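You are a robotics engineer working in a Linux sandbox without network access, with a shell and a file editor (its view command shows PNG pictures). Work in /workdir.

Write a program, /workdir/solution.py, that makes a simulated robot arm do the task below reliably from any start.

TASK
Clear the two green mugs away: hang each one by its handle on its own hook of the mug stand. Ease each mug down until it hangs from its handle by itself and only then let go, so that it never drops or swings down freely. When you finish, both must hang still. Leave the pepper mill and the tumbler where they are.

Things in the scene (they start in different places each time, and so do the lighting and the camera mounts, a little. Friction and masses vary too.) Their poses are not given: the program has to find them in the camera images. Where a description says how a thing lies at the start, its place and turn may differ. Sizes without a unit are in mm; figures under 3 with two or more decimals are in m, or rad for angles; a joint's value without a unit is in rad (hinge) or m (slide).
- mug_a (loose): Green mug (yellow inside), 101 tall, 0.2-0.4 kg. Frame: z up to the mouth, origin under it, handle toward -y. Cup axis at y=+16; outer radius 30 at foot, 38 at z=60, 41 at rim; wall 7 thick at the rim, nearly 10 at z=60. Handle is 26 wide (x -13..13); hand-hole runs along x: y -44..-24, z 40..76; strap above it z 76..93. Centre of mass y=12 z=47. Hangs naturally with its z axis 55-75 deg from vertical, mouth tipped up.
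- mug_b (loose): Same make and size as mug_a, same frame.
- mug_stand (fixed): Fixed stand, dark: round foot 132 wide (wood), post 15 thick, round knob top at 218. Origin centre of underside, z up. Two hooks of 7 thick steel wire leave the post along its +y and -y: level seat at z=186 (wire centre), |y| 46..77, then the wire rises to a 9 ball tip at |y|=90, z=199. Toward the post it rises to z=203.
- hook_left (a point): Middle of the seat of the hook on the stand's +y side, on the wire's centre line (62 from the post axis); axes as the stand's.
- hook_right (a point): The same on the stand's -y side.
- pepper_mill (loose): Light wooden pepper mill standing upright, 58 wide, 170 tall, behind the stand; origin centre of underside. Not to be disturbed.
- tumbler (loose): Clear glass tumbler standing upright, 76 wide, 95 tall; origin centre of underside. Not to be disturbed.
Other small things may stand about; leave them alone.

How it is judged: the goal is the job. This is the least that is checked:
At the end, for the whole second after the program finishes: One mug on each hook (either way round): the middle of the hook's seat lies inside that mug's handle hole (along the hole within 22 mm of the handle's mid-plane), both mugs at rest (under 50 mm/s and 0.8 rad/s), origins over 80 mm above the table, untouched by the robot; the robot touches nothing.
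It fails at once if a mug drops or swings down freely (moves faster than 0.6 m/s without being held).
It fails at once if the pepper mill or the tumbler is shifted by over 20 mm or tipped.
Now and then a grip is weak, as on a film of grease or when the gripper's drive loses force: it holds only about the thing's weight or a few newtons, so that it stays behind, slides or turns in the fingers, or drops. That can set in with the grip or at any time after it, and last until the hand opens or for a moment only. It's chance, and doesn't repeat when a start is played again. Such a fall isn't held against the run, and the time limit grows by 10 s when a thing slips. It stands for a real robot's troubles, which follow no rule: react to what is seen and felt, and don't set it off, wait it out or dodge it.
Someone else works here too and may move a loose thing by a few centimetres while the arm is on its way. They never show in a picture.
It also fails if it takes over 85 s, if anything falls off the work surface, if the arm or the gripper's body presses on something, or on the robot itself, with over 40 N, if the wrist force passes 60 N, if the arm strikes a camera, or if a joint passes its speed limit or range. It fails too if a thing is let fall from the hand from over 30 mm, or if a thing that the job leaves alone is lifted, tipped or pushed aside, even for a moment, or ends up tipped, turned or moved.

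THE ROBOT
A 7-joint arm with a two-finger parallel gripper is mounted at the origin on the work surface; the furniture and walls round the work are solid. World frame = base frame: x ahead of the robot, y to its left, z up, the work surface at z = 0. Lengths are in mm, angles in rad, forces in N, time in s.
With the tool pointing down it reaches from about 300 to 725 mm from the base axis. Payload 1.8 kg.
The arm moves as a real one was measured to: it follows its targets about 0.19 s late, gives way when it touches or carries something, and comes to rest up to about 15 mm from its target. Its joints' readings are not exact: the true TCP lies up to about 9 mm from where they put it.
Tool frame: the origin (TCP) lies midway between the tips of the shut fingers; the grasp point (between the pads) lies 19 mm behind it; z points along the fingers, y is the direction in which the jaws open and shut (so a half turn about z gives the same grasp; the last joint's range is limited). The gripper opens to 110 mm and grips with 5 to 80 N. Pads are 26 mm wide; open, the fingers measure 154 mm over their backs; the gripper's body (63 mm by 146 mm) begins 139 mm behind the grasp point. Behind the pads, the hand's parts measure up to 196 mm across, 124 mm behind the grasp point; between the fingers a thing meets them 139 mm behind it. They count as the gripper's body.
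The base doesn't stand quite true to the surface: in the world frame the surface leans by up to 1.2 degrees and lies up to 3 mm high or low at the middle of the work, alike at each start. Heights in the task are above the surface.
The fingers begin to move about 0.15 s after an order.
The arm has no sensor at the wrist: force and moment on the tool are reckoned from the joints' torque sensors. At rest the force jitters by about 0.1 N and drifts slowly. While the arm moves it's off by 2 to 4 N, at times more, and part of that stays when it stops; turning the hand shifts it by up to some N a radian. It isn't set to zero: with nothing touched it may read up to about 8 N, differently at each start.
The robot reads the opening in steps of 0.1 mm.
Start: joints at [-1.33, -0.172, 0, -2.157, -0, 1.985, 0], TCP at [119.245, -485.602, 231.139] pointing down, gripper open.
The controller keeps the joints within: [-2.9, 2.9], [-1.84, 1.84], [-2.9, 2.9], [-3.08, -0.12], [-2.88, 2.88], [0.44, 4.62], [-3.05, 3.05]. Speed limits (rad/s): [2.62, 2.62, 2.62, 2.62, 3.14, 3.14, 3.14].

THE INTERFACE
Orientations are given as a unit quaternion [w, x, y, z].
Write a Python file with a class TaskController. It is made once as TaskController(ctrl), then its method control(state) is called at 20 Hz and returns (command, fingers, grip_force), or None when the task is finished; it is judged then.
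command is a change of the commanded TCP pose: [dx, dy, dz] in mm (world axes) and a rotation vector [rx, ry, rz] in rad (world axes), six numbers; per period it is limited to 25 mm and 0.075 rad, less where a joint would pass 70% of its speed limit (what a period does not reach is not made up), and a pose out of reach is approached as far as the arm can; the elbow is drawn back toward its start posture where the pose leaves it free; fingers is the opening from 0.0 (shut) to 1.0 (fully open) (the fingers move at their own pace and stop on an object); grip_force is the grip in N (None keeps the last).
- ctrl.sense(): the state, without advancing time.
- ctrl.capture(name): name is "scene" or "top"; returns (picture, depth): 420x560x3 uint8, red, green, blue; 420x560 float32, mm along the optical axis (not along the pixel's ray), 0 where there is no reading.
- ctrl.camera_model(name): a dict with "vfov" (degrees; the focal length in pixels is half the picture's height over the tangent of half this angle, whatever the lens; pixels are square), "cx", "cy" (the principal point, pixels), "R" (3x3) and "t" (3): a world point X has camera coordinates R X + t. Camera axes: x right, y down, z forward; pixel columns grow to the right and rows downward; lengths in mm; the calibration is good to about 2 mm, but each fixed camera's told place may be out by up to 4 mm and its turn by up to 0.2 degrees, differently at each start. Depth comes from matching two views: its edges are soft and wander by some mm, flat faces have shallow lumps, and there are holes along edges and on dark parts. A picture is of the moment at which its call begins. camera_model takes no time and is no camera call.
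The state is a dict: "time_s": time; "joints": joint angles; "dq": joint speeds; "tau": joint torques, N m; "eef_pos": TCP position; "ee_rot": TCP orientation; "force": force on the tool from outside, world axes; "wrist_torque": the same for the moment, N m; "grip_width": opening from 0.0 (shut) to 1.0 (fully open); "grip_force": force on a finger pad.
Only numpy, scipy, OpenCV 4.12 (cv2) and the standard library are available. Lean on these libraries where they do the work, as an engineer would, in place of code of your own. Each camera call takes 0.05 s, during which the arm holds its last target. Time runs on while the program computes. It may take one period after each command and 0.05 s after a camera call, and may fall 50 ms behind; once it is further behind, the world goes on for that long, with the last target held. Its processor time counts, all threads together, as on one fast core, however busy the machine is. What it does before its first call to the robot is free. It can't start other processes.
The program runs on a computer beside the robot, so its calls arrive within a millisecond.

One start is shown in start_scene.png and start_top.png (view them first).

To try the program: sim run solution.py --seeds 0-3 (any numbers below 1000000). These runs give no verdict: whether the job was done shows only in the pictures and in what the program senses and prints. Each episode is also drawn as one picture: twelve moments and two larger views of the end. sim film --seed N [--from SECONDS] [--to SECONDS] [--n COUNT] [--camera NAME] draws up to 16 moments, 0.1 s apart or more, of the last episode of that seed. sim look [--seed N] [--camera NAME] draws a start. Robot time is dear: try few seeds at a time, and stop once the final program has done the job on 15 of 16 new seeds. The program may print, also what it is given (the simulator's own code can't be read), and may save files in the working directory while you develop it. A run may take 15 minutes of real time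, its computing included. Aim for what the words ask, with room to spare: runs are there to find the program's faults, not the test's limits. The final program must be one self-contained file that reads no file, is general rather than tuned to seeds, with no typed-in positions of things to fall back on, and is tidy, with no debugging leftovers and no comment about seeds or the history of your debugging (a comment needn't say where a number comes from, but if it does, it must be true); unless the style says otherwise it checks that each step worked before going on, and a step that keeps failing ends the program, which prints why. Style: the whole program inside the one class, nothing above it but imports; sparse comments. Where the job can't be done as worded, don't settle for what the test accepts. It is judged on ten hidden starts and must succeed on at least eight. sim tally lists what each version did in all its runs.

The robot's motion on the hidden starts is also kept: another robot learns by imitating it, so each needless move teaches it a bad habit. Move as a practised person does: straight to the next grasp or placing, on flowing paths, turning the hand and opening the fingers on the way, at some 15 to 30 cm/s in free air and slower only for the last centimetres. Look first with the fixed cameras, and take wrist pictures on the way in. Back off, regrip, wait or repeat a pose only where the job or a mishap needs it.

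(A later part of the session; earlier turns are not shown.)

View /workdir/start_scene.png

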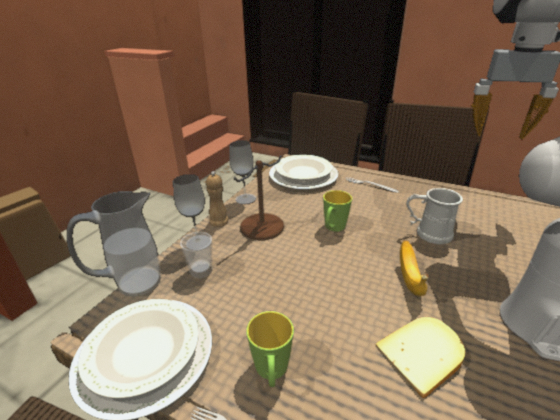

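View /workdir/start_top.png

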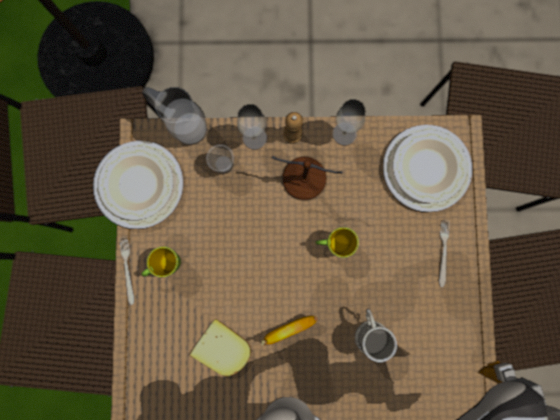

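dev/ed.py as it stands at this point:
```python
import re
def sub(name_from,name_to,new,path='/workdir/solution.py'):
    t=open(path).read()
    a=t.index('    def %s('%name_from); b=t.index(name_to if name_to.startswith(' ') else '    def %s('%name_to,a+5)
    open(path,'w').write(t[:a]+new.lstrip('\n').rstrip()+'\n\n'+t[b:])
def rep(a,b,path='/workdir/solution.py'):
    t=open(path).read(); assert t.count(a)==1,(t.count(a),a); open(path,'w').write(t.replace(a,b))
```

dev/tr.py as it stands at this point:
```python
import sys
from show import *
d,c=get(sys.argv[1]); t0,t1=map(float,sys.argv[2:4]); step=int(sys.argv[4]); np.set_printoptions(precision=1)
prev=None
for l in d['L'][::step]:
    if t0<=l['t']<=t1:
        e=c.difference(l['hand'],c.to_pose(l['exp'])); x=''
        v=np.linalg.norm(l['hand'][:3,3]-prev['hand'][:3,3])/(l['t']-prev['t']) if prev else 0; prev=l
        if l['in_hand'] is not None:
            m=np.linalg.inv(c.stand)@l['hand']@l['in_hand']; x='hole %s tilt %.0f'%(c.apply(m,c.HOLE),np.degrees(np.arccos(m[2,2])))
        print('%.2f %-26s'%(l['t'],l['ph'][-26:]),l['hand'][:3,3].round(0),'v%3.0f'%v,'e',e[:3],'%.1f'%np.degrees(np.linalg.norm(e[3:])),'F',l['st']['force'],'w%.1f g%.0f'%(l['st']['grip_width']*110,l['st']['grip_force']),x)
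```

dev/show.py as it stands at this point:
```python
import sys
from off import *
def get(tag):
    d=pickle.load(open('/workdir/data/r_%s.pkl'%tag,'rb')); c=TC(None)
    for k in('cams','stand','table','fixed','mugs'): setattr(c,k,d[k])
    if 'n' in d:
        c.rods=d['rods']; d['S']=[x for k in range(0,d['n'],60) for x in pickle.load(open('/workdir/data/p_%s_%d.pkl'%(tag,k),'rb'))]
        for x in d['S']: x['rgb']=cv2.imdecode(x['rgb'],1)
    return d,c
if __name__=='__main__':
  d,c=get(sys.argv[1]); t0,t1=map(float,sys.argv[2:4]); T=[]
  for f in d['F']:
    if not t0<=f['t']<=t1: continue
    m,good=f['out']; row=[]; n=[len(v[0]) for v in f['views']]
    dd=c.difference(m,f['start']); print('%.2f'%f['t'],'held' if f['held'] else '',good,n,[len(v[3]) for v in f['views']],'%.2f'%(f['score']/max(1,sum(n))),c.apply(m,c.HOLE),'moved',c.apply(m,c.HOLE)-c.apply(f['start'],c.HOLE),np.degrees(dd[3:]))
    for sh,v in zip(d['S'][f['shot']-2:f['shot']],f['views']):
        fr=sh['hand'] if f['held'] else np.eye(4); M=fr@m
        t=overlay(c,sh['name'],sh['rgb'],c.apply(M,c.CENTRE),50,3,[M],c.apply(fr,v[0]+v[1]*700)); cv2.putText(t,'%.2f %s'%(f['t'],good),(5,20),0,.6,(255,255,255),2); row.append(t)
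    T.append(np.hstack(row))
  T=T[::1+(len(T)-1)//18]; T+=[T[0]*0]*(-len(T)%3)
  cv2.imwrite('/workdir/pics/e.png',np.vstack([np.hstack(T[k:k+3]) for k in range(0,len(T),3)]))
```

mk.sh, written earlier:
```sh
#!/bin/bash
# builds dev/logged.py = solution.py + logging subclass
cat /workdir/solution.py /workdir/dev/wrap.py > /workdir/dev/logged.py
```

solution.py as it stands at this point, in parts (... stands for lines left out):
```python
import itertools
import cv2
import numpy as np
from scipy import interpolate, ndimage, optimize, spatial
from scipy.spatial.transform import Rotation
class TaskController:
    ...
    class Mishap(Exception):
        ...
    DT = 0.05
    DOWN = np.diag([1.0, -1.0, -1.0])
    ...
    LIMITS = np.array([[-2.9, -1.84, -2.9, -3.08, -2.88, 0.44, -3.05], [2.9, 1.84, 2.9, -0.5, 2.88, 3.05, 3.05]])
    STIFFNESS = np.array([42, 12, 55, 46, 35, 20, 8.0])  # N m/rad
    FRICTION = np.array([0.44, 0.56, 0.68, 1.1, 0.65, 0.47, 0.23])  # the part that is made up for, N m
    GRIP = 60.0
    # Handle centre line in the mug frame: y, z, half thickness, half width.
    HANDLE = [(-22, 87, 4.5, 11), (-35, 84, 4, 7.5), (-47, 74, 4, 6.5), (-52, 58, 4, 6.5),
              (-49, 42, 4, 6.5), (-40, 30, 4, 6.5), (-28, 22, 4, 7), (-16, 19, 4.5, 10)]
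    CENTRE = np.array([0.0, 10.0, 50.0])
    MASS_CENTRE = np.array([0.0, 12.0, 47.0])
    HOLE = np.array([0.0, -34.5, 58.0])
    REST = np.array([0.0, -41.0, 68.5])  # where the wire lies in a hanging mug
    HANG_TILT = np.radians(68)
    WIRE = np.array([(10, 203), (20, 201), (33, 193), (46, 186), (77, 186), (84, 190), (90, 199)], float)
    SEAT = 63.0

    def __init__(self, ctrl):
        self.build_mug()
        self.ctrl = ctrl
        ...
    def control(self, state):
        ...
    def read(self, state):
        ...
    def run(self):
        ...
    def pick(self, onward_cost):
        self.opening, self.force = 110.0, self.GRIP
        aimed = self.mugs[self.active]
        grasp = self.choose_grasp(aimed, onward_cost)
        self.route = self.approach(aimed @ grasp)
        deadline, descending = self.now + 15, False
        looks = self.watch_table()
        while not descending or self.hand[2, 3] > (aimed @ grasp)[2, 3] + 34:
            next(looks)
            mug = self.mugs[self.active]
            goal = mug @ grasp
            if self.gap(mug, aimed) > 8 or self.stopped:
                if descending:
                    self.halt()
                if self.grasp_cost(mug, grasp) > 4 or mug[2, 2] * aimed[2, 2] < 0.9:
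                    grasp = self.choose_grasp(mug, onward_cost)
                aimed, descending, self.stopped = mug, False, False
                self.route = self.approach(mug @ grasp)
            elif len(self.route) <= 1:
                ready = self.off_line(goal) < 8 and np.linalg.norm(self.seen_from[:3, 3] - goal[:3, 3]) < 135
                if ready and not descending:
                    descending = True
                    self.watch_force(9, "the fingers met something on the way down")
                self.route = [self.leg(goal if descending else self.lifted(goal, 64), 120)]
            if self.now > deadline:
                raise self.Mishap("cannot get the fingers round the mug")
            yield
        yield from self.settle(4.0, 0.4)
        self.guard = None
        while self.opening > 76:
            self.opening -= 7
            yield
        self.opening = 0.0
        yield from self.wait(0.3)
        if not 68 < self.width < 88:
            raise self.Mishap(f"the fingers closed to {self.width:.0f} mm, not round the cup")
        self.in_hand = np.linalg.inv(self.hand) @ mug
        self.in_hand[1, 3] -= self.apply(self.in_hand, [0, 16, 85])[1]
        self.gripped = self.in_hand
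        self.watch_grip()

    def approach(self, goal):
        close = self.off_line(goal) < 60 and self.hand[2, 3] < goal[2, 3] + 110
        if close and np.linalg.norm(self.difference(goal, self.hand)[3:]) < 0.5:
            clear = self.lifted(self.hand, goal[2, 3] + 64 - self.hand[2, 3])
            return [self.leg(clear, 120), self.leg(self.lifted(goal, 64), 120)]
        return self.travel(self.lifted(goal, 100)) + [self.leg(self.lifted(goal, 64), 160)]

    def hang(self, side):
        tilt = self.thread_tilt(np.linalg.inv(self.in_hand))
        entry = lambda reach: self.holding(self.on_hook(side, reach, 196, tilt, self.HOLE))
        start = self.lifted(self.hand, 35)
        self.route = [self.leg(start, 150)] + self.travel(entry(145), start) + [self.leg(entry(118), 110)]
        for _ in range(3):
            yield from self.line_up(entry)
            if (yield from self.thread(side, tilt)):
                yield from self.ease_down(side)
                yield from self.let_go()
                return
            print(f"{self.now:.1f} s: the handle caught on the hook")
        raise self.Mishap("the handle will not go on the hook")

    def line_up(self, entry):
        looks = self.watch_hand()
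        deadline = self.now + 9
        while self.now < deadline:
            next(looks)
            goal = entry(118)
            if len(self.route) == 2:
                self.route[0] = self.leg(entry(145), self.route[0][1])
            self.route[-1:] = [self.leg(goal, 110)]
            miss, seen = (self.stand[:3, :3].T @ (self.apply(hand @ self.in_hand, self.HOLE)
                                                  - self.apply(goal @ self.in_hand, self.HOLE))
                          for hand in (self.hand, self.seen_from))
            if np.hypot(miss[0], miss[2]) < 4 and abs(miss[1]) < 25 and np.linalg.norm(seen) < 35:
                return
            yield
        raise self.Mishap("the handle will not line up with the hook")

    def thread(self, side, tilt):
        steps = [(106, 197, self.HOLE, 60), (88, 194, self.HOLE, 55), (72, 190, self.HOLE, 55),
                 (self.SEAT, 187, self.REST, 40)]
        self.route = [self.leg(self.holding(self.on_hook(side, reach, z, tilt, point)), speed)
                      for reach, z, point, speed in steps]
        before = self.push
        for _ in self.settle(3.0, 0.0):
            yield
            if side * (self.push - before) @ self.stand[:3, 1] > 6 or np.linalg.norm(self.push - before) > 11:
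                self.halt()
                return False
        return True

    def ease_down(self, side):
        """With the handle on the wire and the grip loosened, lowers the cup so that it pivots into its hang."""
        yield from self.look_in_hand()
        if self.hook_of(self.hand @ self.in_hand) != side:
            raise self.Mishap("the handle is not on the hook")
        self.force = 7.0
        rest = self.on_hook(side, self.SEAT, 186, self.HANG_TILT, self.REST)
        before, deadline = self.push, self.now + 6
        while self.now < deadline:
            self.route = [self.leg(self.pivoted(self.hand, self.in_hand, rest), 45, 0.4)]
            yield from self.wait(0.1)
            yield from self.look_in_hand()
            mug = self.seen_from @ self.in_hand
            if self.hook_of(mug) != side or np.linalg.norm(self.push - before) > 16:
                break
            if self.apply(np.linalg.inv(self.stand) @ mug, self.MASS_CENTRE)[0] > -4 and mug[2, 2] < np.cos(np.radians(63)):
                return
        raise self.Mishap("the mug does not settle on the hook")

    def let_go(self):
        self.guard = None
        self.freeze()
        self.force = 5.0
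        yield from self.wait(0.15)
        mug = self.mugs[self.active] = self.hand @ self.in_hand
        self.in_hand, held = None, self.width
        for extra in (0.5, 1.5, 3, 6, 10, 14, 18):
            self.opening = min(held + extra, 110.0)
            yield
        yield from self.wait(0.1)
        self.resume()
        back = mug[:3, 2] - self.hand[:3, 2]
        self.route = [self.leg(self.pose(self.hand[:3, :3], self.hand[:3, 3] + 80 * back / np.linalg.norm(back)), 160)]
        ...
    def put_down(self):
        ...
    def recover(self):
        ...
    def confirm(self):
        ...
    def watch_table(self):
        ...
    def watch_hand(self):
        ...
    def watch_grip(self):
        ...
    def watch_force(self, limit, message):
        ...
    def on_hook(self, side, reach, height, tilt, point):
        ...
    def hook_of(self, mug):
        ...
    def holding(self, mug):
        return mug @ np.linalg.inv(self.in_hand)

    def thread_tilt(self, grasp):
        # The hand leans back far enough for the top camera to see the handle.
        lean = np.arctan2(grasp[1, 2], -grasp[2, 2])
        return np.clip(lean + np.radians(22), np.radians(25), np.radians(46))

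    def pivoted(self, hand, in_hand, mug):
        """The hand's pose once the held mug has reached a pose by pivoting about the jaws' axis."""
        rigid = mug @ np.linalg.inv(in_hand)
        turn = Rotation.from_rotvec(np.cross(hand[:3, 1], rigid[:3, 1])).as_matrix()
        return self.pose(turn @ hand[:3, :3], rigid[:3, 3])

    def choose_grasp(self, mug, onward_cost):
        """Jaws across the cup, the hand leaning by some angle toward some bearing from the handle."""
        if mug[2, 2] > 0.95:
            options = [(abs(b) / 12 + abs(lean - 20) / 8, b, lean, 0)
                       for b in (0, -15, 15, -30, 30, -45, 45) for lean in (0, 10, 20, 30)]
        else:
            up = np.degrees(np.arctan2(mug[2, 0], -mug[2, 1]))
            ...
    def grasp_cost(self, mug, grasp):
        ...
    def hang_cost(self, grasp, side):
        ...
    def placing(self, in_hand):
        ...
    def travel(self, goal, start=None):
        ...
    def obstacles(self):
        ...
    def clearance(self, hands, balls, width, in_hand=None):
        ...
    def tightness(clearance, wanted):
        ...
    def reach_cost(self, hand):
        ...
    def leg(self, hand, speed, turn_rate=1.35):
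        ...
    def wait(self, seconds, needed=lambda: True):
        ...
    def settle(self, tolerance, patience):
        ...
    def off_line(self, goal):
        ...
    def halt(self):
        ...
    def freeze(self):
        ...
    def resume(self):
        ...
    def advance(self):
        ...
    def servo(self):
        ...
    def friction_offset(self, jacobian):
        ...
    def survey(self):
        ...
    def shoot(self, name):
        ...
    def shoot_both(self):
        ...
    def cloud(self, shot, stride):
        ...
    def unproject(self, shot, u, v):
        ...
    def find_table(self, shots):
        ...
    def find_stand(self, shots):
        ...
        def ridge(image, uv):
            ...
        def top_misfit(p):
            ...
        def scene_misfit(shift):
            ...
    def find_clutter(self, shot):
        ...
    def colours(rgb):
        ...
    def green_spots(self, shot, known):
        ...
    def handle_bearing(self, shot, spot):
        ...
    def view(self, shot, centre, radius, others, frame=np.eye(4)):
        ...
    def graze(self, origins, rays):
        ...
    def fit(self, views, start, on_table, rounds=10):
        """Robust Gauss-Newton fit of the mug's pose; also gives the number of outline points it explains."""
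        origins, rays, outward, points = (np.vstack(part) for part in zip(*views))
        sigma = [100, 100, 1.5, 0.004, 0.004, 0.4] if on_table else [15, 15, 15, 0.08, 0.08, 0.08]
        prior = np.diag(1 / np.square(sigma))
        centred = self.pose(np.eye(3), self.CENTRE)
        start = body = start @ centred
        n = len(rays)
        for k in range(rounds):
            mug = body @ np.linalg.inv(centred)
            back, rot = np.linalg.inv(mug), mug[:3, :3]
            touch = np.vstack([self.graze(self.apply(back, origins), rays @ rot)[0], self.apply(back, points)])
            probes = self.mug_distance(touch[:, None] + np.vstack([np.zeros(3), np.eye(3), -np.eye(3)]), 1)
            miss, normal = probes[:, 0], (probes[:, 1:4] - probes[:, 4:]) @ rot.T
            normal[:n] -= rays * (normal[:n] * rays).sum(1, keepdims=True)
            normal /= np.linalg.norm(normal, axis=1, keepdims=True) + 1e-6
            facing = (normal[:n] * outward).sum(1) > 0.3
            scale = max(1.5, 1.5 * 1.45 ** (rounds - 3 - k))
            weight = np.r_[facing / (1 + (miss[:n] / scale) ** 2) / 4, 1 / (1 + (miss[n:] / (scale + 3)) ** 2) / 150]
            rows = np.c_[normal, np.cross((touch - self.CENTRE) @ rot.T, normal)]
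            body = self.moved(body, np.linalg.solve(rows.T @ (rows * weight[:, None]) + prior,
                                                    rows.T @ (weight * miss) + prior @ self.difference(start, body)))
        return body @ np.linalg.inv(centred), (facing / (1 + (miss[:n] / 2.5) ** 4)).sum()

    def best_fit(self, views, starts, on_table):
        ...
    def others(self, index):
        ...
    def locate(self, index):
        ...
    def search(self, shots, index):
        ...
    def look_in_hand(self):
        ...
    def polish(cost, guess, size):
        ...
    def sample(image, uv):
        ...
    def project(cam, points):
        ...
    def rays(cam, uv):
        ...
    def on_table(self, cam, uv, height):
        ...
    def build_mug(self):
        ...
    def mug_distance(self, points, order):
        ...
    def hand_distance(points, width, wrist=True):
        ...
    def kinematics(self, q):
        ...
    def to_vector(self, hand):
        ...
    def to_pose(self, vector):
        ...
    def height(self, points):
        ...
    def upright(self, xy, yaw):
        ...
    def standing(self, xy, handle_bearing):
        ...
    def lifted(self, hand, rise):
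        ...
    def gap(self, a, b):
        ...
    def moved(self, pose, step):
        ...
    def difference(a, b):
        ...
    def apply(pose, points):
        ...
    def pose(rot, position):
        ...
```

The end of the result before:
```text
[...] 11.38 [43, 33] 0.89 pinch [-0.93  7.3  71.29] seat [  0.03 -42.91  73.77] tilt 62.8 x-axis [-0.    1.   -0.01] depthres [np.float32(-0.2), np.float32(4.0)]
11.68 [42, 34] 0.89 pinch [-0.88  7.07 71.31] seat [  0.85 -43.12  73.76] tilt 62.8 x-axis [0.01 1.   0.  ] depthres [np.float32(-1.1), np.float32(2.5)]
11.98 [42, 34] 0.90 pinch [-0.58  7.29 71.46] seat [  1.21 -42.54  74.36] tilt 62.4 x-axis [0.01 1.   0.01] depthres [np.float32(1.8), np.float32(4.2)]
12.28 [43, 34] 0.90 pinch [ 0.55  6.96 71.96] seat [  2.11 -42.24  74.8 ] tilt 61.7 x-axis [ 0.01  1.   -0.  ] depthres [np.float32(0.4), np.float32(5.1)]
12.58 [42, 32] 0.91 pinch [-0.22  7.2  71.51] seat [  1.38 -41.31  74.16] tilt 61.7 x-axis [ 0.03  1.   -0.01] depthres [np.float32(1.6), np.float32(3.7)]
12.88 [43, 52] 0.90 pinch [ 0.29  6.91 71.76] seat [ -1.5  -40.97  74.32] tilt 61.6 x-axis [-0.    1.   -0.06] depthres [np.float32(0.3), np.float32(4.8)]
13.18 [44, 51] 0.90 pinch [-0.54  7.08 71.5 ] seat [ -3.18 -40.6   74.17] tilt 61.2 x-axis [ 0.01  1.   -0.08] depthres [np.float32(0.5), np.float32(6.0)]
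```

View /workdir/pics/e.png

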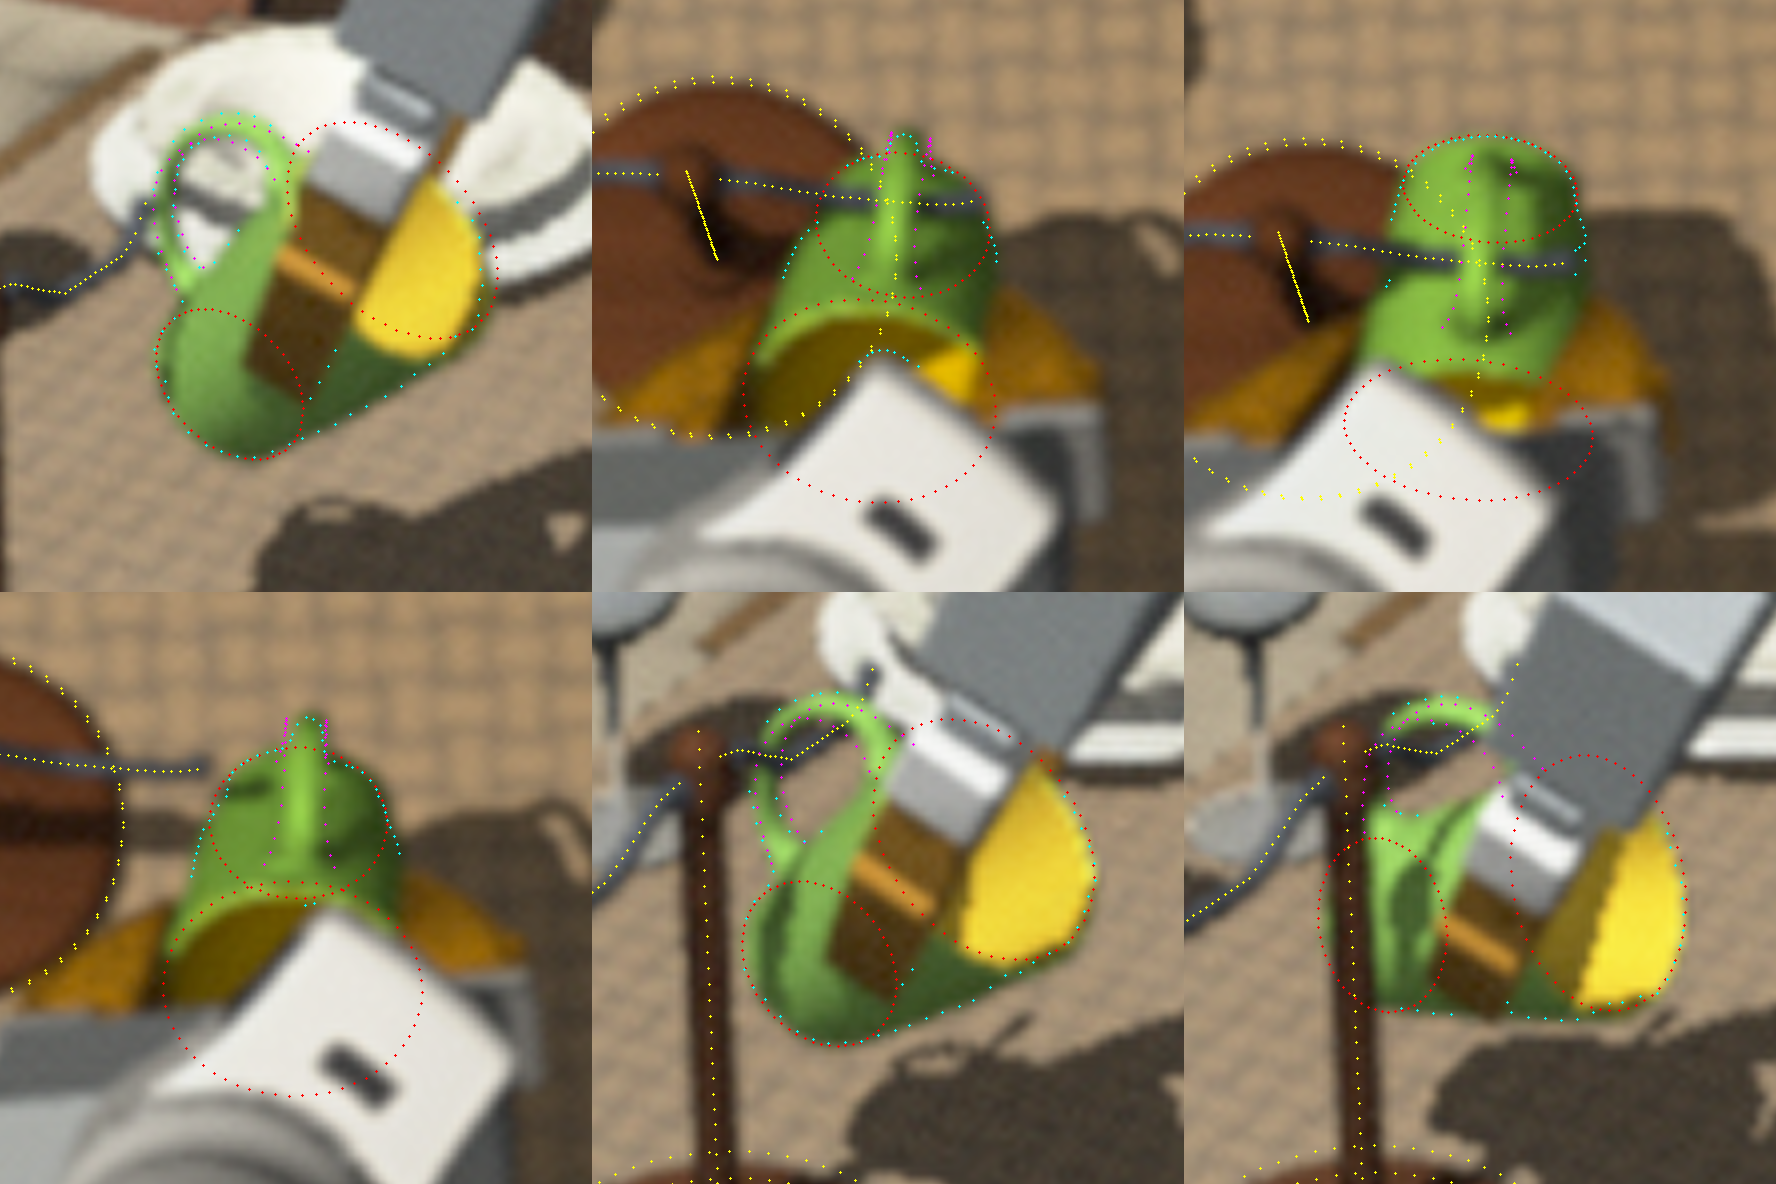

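```bash
cd /workdir; cat > dev/e4.py <<'E'
from ed import *
rep("REST = np.array([0.0, -41.0, 68.5])","REST = np.array([0.0, -41.0, 71.0])")
rep("HANG_TILT = np.radians(68)","HANG_TILT = np.radians(65)")
sub('ease_down','let_go','''
    def ease_down(self, side):
        """With the handle on the wire and the grip loosened, lowers the cup so that it pivots into its hang."""
        before = self.push
        for _ in range(7):
            yield from self.look_in_hand()
            mug = np.linalg.inv(self.stand) @ self.hand @ self.in_hand
            if self.hook_of(self.stand @ mug) != side or np.linalg.norm(self.push - before) > 16:
                break
            wire = self.apply(np.linalg.inv(mug), [0, side * self.SEAT, 186]) * [0, 1, 1]
            tilt = np.arctan2(-mug[0, 2], mug[2, 2])
            hanging = np.arctan2(self.MASS_CENTRE[1] - wire[1], wire[2] - self.MASS_CENTRE[2])
            if self.force < self.GRIP and abs(hanging - tilt) < np.radians(3) and self.bears(wire):
                return
            self.force = 7.0
            if not self.bears(wire):
                wire, hanging = self.REST + [0, -1, 2], self.HANG_TILT
            stages = np.linspace(tilt, hanging + np.radians(0.5), 2 + int(abs(hanging - tilt) / 0.2))[1:]
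            self.route = [self.leg(self.pivoted(self.hand, self.in_hand, self.on_hook(side, self.SEAT, 186, stage, wire)),
                                   40, 0.4) for stage in stages]
            yield from self.settle(1.5, 0.1)
        raise self.Mishap("the mug does not settle on the hook")

    @staticmethod
    def bears(wire):
        """Whether a wire at this place in the mug frame lies against the strap."""
        return np.hypot(wire[1] + 20, wire[2] - 55) > 23.5 and wire[2] > 60
''')
sub('pivoted','choose_grasp','''
    def pivoted(self, hand, in_hand, mug):
        """The hand's pose once the held mug has reached a pose by pivoting about the jaws' axis."""
        jaws = (mug @ np.linalg.inv(in_hand))[:3, 1]
        rot = Rotation.from_rotvec(np.cross(hand[:3, 1], jaws)).as_matrix() @ hand[:3, :3]
        pivot = [0, 16, np.linalg.inv(in_hand)[2, 3]]
        return self.pose(rot, self.apply(mug, pivot) - rot @ self.apply(in_hand, pivot))
''')
rep("[15, 15, 15, 0.08, 0.08, 0.08]","[8, 8, 8, 0.08, 0.08, 0.08]")
rep("(scale + 3)) ** 2) / 150]","(scale + 3)) ** 2) / 500]")
rep("else self.lifted(goal, 64), 120)]","else self.lifted(goal, 64), 150)]")
rep("return self.travel(self.lifted(goal, 100)) + [self.leg(self.lifted(goal, 64), 160)]","return self.travel(self.lifted(goal, 100)) + [self.leg(self.lifted(goal, 64), 150)]")
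rep("[self.leg(entry(118), 110)]","[self.leg(entry(118), 130)]"); rep("[self.leg(goal, 110)]","[self.leg(goal, 130)]")
rep("steps = [(106, 197, self.HOLE, 60), (88, 194, self.HOLE, 55), (72, 190, self.HOLE, 55),\n                 (self.SEAT, 187, self.REST, 40)]","steps = [(106, 197, self.HOLE, 75), (88, 194, self.HOLE, 60), (74, 188, self.HOLE, 60),\n                 (self.SEAT, 186, self.REST, 50)]")
E
cd dev; python3 e4.py; cd ..; dev/mk.sh; sim run dev/logged.py --seeds 2
```

```text
seed 2: stopped at 95.01 s: out of time (95.01 s, 0.68 s of it while the program computed)
  peaks (forces smoothed over 0.04 s; joint_speed as a share of its limit): {'wrist_N': 5.41, 'joint_speed': 0.71}; upsets: ['mug_a was moved 19 mm at 2.1 s']
  printed:
    26.0 s: a mug is not hanging still
    53.9 s: cannot get the fingers round the mug
    70.8 s: cannot get the fingers round the mug
    log 629_72 t=80.0
      mug hook -1 tilt 65.0 seat in mug [ 13.9 -44.5  72.3]
      mug hook None tilt 2.2 seat in mug [-76.3 116.5 186.8]
    87.8 s: cannot get the fingers round the mug
seed 2 drawn, picture: /workdir/pics/film_13_2.png
1 run
```

View /workdir/pics/film_13_2.png

```bash
cd /workdir; python3 dev/tr.py 629_72 7.5 28 4; python3 dev/show.py 629_72 21 27
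```

View /workdir/pics/e.png

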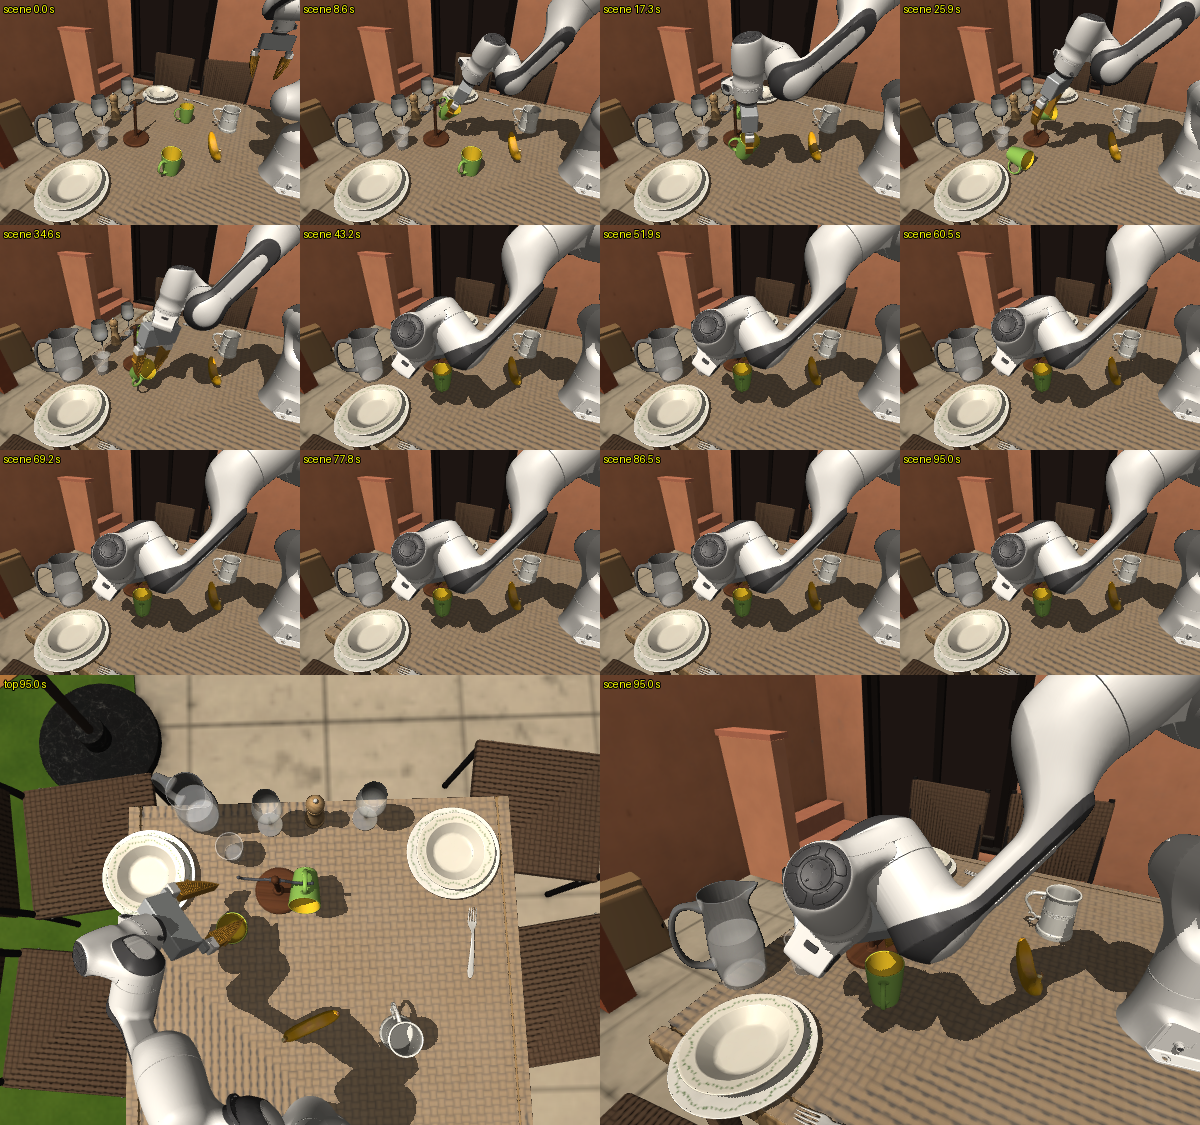

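```text
7.53 hang/thread                [572. -49. 170.] v  0 e [-2.6 -2.6 -0.2] 0.4 F [-2.2  0.7 -7. ] w74.4 g60 hole [  -1.8 -124.1  194.5] tilt 41
7.72 hang/thread                [573. -42. 171.] v 34 e [-2.3 -2.7 -0.9] 0.5 F [-1.2 -0.6 -8.4] w74.4 g60 hole [  -1.5 -117.3  194.8] tilt 41
7.92 hang/thread                [574. -28. 170.] v 70 e [-2.3  0.9 -1.5] 0.1 F [-1.2 -0.4 -7.3] w74.4 g60 hole [  -2.3 -103.5  194.4] tilt 42
8.12 hang/thread                [578. -15. 170.] v 69 e [-0.1  2.   0. ] 0.4 F [-1.7  0.9 -5.1] w74.4 g60 hole [ -0.4 -89.8 194.5] tilt 42
8.32 hang/thread                [580.  -6. 166.] v 51 e [ 0.9 -0.3 -0.5] 0.3 F [-0.9  0.4 -7. ] w74.4 g60 hole [  1.1 -80.8 190.1] tilt 42
8.53 hang/thread                [581.   2. 160.] v 52 e [ 0.3 -0.6 -0.7] 0.2 F [-1.1 -0.  -6.6] w74.4 g60 hole [  1.4 -72.5 183.7] tilt 42
8.72 hang/thread                [583.   8. 153.] v 44 e [-0.  -0.8 -0.5] 0.1 F [-1.2  0.3 -7. ] w74.4 g60 hole [  2.6 -67.  176.8] tilt 42
9.03 hang/ease_down/settle      [585.  12. 148.] v 23 e [0.6 0.3 0.2] 0.1 F [-1.7  0.6 -5.3] w74.4 g60 hole [  4.2 -62.8 174.6] tilt 43
9.22 hang/ease_down/settle      [585.  12. 149.] v  2 e [0.7 0.4 0.9] 0.1 F [-2.   0.3 -5.9] w77.5 g7 hole [  4.3 -62.5 175. ] tilt 43
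9.43 hang/ease_down/settle      [586.  12. 148.] v  4 e [-0.5  0.5  1.3] 0.2 F [-2.7  0.7 -4.6] w77.5 g7 hole [  4.6 -62.9 174.5] tilt 43
9.62 hang/ease_down/settle/wait [588.  11. 145.] v 20 e [-2.4  0.5  1.5] 0.3 F [-4.8  2.  -2.6] w77.5 g7 hole [  6.8 -63.8 171.7] tilt 44
9.82 hang/ease_down/settle/wait [593.  11. 139.] v 36 e [-3.7  0.5  0.7] 0.2 F [-5.2  2.1 -4.3] w77.5 g7 hole [ 11.5 -65.2 166.9] tilt 45
10.03 hang/ease_down/settle/wait [598.  10. 135.] v 37 e [-3.1  0.3 -0.8] 0.3 F [-5.1  1.5 -4.6] w77.5 g7 hole [ 16.8 -66.4 162.7] tilt 45
10.28 ok_in_hand/shoot_both/wait [602.   9. 132.] v 16 e [-1.8  0.1 -2.1] 0.4 F [-4.6  0.9 -5.9] w77.5 g7 hole [ 20.1 -67.  160.6] tilt 46
10.53 hang/ease_down/settle      [602.   9. 132.] v  1 e [-1.2  0.1 -2.1] 0.2 F [-5.6  0.7 -6.6] w77.5 g7 hole [ 18.7 -70.6 173.5] tilt 59
10.72 hang/ease_down/settle      [603.   9. 133.] v  5 e [-0.2  0.1 -1.5] 0.3 F [-4.5  1.2 -6.5] w77.5 g7 hole [ 19.3 -70.2 174.2] tilt 59
10.93 hang/ease_down/settle/wait [603.   8. 134.] v  5 e [ 0.9 -1.1 -1. ] 0.2 F [-4.3 -0.8 -6.2] w77.5 g7 hole [ 19.8 -68.8 174.4] tilt 59
11.12 hang/ease_down/settle/wait [602.  10. 134.] v  8 e [ 1.9  0.  -0.7] 0.3 F [-3.8  0.5 -4.5] w77.5 g7 hole [ 19.4 -64.5 174.2] tilt 58
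11.32 hang/ease_down/settle/wait [601.  11. 135.] v  6 e [2.5 0.8 0.2] 0.6 F [-4.1  0.1 -4.8] w77.5 g7 hole [ 19.1 -62.  174.8] tilt 58
11.62 hang/let_go/wait           [601.  10. 135.] v  2 e [2.4 0.4 0.6] 0.2 F [-3.5  1.  -5.8] w77.8 g5 hole [ 13.3 -59.2 176.9] tilt 63
11.82 hang/let_go                [600.  10. 136.] v  5 e [1.7 0.5 1.3] 0.2 F [-2.6  0.3 -5.5] w77.8 g5 
12.03 hang/let_go                [601.  11. 136.] v  3 e [1.7 0.6 1.8] 0.2 F [-1.1  0.7 -5.3] w80.0 g1 
12.22 hang/let_go/wait           [602.  10. 141.] v 25 e [ 0.4 -0.3  1.3] 0.1 F [-1.2  0.4 -4.6] w93.6 g0 
12.43 hang/let_go/wait           [603.  10. 144.] v 16 e [ 2.6 -0.9  3.3] 0.4 F [-0.4  0.4 -5. ] w95.8 g0 
12.62 hang/let_go/wait           [597.  15. 148.] v 44 e [ 4.9  1.5 -0.5] 0.2 F [-0.9  0.4 -4.7] w95.8 g0 
12.82 pick                       [580.  21. 166.] v127 e [6.4 2.2 0.1] 0.2 F [-1.8  0.8 -4.6] w95.8 g0 
13.03 pick                       [552.  30. 187.] v180 e [ 3.6 -0.4  3. ] 0.8 F [ 0.4  0.6 -4.8] w109.7 g0 
13.22 pick                       [516.  53. 195.] v217 e [-2.2 -1.6  3.2] 1.2 F [-1.6  0.8 -4.1] w109.9 g0 
13.53 pick                       [472.  98. 197.] v212 e [-2.3 -3.4  7.6] 1.1 F [-1.6  1.5 -3.8] w109.9 g0 
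13.82 pick                       [438. 133. 188.] v162 e [-1.5 -6.1  1.8] 1.0 F [-0.5 -0.5 -4.9] w109.9 g0 
14.12 pick                       [411. 167. 183.] v148 e [-0.5 -1.6  3.1] 0.9 F [-1.6  2.3 -3.8] w109.9 g0 
14.43 pick                       [399. 181. 163.] v 89 e [ 1.1 -2.7 -0.4] 0.9 F [-1.1  1.4 -4.2] w109.9 g0 
14.72 pick                       [397. 183. 147.] v 54 e [ 0.7 -0.6  2. ] 0.3 F [-1.2  0.8 -4.3] w109.9 g0 
15.03 pick                       [396. 184. 127.] v 67 e [-1.3  0.2  1. ] 0.5 F [-3.2  1.1 -3.3] w109.9 g0 
15.28 pick/settle/wait           [395. 185. 105.] v 89 e [-1.5  0.1  0.1] 0.3 F [-1.7  0.7 -4.5] w109.9 g0 
15.47 pick/settle/wait           [395. 186.  89.] v 78 e [-1.5  0.2 -0.4] 0.3 F [-2.6  2.  -1.3] w109.9 g0 
15.68 pick                       [395. 186.  84.] v 29 e [-1.4 -0.3  0.1] 0.4 F [-2.5  1.9 -3.1] w109.9 g0 
15.88 pick/wait                  [397. 186.  84.] v 10 e [ 0.6 -0.4  0.3] 0.1 F [-2.7  2.4 -3.3] w86.0 g0 
16.07 hang/line_up               [397. 186.  84.] v  2 e [ 0.8 -0.6 -0.5] 0.1 F [-2.7  2.  -1.6] w75.0 g60 hole [-231.7  136.5   60.4] tilt 0
16.27 hang/line_up               [397. 186.  84.] v  0 e [ 0.8 -0.5 -1.5] 0.2 F [-2.8  1.7 -2.9] w75.0 g60 hole [-231.7  136.6   60.5] tilt 0
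16.48 hang/line_up               [397. 186.  86.] v 13 e [ 0.  -0.3 -6.5] 0.4 F [-2.1  1.8 -8.9] w75.0 g60 hole [-231.7  136.7   62.9] tilt 0
16.73 hang/line_up               [414. 190. 112.] v124 e [ 4.4  1.9 -3.1] 0.7 F [-2.4  1.3 -9.5] w75.0 g60 hole [-209.8  142.    90.4] tilt 4
16.98 hang/line_up               [441. 195. 131.] v133 e [ 2.2  2.2 -0.4] 0.6 F [-2.   1.3 -9.3] w75.0 g60 hole [-181.3  148.7  112.6] tilt 10
17.18 hang/line_up               [470. 202. 137.] v152 e [ 1.7  4.1 -3.8] 0.7 F [-2.8  0.7 -8.8] w75.0 g60 hole [-143.3  154.9  124. ] tilt 17
17.48 hang/line_up               [520. 207. 153.] v178 e [ 0.1  2.5 -2.6] 1.0 F [-0.8  1.2 -9. ] w75.0 g60 hole [-86.6 153.2 153.9] tilt 27
17.68 hang/line_up               [546. 209. 162.] v139 e [-2.4  2.2 -3. ] 0.9 F [-2.2  1.2 -8.3] w75.0 g60 hole [-56.9 151.4 168.4] tilt 33
17.93 hang/line_up               [583. 205. 174.] v157 e [-1.8  1.3 -1.2] 0.8 F [-1.2  2.5 -7.8] w75.0 g60 hole [-17.7 141.8 188.1] tilt 39
18.23 hang/line_up               [597. 188. 174.] v 73 e [-4.2 -1.4 -5.7] 1.4 F [-0.3  1.6 -6.5] w75.0 g60 hole [ -4.5 118.7 188.7] tilt 42
18.52 hang/line_up               [600. 185. 177.] v 18 e [-1.   0.4 -2.6] 0.5 F [-1.8  2.  -7.2] w75.0 g60 hole [ -1.1 114.  191.2] tilt 42
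18.73 hang/thread                [601. 185. 180.] v 15 e [ 0.  -1.7 -0.5] 0.3 F [-0.9  0.9 -7.8] w75.0 g60 hole [  0.  113.5 194.2] tilt 42
18.93 hang/thread                [602. 185. 181.] v  7 e [ 0.7 -1.3 -0.5] 0.3 F [-0.9  2.5 -7.9] w75.0 g60 hole [  0.8 113.5 195.3] tilt 42
19.12 hang/thread                [601. 180. 181.] v 27 e [ 0.9  0.3 -0.6] 0.2 F [-1.3  2.5 -7.7] w75.0 g60 hole [  0.9 107.6 195.6] tilt 42
19.32 hang/thread                [600. 167. 179.] v 66 e [ 0.9 -0.9 -0.4] 0.3 F [ 0.4  2.3 -7. ] w75.0 g60 hole [  1.   94.3 194.6] tilt 42
19.52 hang/thread                [598. 155. 176.] v 62 e [ 0.2 -0.7 -0.1] 0.3 F [-1.   1.6 -7.3] w75.0 g60 hole [  0.4  82.4 191.5] tilt 42
19.73 hang/thread                [597. 147. 171.] v 52 e [-0.8  0.2  0. ] 0.2 F [-0.8  0.7 -6.7] w75.0 g60 hole [ -0.1  73.7 186. ] tilt 42
19.93 hang/thread                [595. 140. 165.] v 46 e [-2.6 -0.2  1.3] 0.2 F [-0.4  1.7 -7.3] w75.0 g60 hole [ -0.4  66.7 180.2] tilt 42
20.12 hang/thread                [597. 136. 158.] v 36 e [-2.3 -0.1  0.6] 0.1 F [-1.5  0.9 -7.8] w75.0 g60 hole [  1.2  63.3 174. ] tilt 42
20.43 hang/ease_down/settle      [598. 135. 156.] v  8 e [-1.8  0.2  0.3] 0.1 F [-3.1  1.  -5.9] w78.4 g7 hole [  3.3  61.5 170.5] tilt 43
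20.62 hang/ease_down/settle      [598. 135. 156.] v  1 e [-1.9 -0.2  0.3] 0.0 F [-3.4  1.1 -6.5] w78.4 g7 hole [  3.4  61.4 170.6] tilt 43
20.82 hang/ease_down/settle      [600. 135. 156.] v 10 e [-1.7 -0.4  2. ] 0.0 F [-4.7  0.6 -5.3] w78.4 g7 hole [  5.3  61.8 170. ] tilt 43
21.02 hang/ease_down/settle/wait [604. 136. 151.] v 34 e [-0.9 -0.3  2. ] 0.1 F [-4.   2.6 -4.5] w78.4 g7 hole [ 10.1  62.7 165.2] tilt 43
21.23 hang/ease_down/settle/wait [610. 136. 145.] v 42 e [-0.6 -0.4  1.1] 0.1 F [-5.4  0.9 -4. ] w78.4 g7 hole [ 15.8  63.1 159.1] tilt 43
21.48 ok_in_hand/shoot_both/wait [615. 136. 140.] v 26 e [-0.  -0.3  0.3] 0.1 F [-3.9  1.4 -4.9] w78.3 g7 hole [ 20.9  63.4 154.9] tilt 43
21.73 hang/ease_down/settle      [616. 136. 140.] v  4 e [ 0.1 -0.2  0.1] 0.1 F [-4.4  0.6 -4.2] w78.3 g7 hole [ 12.9  62.1 177.1] tilt 66
21.93 hang/ease_down/settle/wait [616. 136. 140.] v  0 e [ 0.7 -0.  -0.3] 0.1 F [-4.5 -0.3 -4.4] w78.3 g7 hole [ 13.   62.4 177. ] tilt 66
22.12 hang/ease_down/settle/wait [616. 136. 139.] v  3 e [ 1.9  0.8 -1.5] 0.2 F [-3.2  0.3 -4. ] w78.3 g7 hole [ 12.8  63.5 176.6] tilt 66
22.32 hang/ease_down/settle/wait [614. 136. 140.] v 12 e [ 1.1  1.  -1. ] 0.1 F [-3.3  0.8 -4.9] w78.3 g7 hole [ 10.8  63.7 177.7] tilt 66
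22.62 hang/let_go/wait           [612. 135. 141.] v  5 e [ 0.1  0.8 -0.3] 0.0 F [-3.  -0.4 -6.1] w78.7 g5 hole [ 10.4  63.2 176.2] tilt 65
22.82 hang/let_go                [612. 135. 141.] v  0 e [ 0.1  0.8 -0.3] 0.1 F [-2.9 -0.4 -6. ] w78.7 g5 
23.02 hang/let_go                [614. 136. 142.] v  7 e [1.2 1.  0.7] 0.2 F [-0.8  0.3 -4. ] w81.1 g0 
23.23 hang/let_go/wait           [617. 135. 147.] v 32 e [ 0.3 -0.3  0.8] 0.1 F [-1.8  0.6 -3.5] w94.5 g0 
23.43 hang/let_go/wait           [618. 135. 149.] v 10 e [2.  0.  1.5] 0.3 F [-2.1  0.3 -3.4] w96.7 g0 
23.62 hang/let_go/wait           [613. 138. 156.] v 41 e [ 5.6  2.1 -0.5] 0.4 F [ 0.3  1.5 -5.3] w96.7 g0 
23.82 confirm/settle/wait        [596. 139. 175.] v131 e [6.1 2.6 0.5] 0.4 F [ 0.6  0.4 -2.3] w96.7 g0 
24.02 confirm/settle/wait        [575. 139. 198.] v156 e [4.2 2.4 4.4] 0.4 F [-0.9  2.2 -2.9] w96.7 g0 
24.38 irm/locate/shoot_both/wait [560. 137. 206.] v 48 e [0.6 0.5 1.1] 0.3 F [ 0.7  0.  -3.1] w96.7 g0 
24.73 confirm/locate/search      [559. 137. 205.] v  3 e [0. 0. 0.] 0.0 F [ 0.6  0.  -2.7] w96.7 g0 
24.93 confirm/locate/search      [559. 138. 205.] v  2 e [-0.1  0.4 -0.2] 0.0 F [ 0.6 -0.5 -2.6] w96.7 g0 
25.12 confirm/locate/search      [559. 138. 205.] v  3 e [-0.3  1.  -0.2] 0.1 F [ 0.6 -0.2 -3.1] w96.7 g0 
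25.32 confirm/locate/search      [559. 138. 205.] v  0 e [-0.3  1.  -0.1] 0.1 F [ 0.6 -0.2 -3.6] w96.7 g0 
25.52 confirm/locate/search      [559. 138. 205.] v  2 e [-0.2  0.7 -0.2] 0.0 F [ 0.2 -0.3 -2.9] w96.7 g0 
25.73 confirm/locate/search      [559. 137. 205.] v  3 e [-0.1  0.1 -0.2] 0.0 F [-0.3 -0.1 -3.4] w96.7 g0 
25.93 confirm/locate/search      [559. 137. 205.] v  0 e [-0.1  0.1 -0.2] 0.0 F [ 0.2 -0.2 -3. ] w96.7 g0 
26.12 recover/wait               [559. 137. 205.] v  0 e [ 0. -0. -0.] 0.0 F [ 0.3 -0.4 -3.2] w96.7 g0 
26.32 recover/settle             [559. 137. 205.] v  0 e [-0.   0.1 -0. ] 0.0 F [-0.1 -0.4 -3.2] w109.2 g0 
26.52 recover/settle             [559. 138. 205.] v  1 e [ 0.2  0.3 -0.6] 0.1 F [-0.2 -0.9 -3.7] w109.9 g0 
26.73 recover/settle             [556. 137. 210.] v 28 e [ 0.3 -0.  -3.3] 0.4 F [-0.6 -0.9 -5.1] w109.9 g0 
26.93 recover/settle/wait        [547. 135. 230.] v114 e [ 0.4 -2.  -1.9] 0.4 F [-0.1  0.7 -4.7] w109.9 g0 
27.12 recover/settle/wait        [534. 133. 260.] v161 e [-0.7 -2.9  1. ] 0.3 F [-0.9  1.  -4.9] w109.9 g0 
27.38 ver/locate/shoot_both/wait [522. 133. 285.] v111 e [-1.  -2.4  1.9] 0.4 F [-1.7  0.9 -3.5] w109.9 g0 
28.00 pick                       [520. 133. 288.] v  6 e [-1.2 -1.9  1.1] 0.2 F [-0.3  0.  -3.3] w109.9 g0 
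21.62 held True [43, 55] [47, 35] 0.88 [ 46.84   0.96 -18.96] moved [  1.28   0.74 -24.35] [-1.56 23.49  2.94]
22.57 held True [42, 61] [39, 43] 0.87 [ 46.56   1.36 -16.38] moved [-0.28  0.4   2.58] [ 0.95 -1.27 -1.14]
24.27  True [114, 48] [45, 46] 0.92 [633.48  -4.04 166.73] moved [ -3.85 -13.75  -7.38] [ 1.53 -0.79  1.41]
24.48  False [43, 29] [44, 26] 0.04 [673.02 179.64 184.17] moved [24.49 47.97  9.25] [ -3.41   4.95 -13.36]
24.73  False [43, 29] [40, 31] 0.03 [672.53 177.92 183.63] moved [24.   46.24  8.71] [ -3.4    4.53 -12.37]
26.02  True [108, 106] [46, 47] 0.47 [600.94 292.7   19.36] moved [0.02 0.05 0.04] [ 0.1   0.1  -0.11]
```

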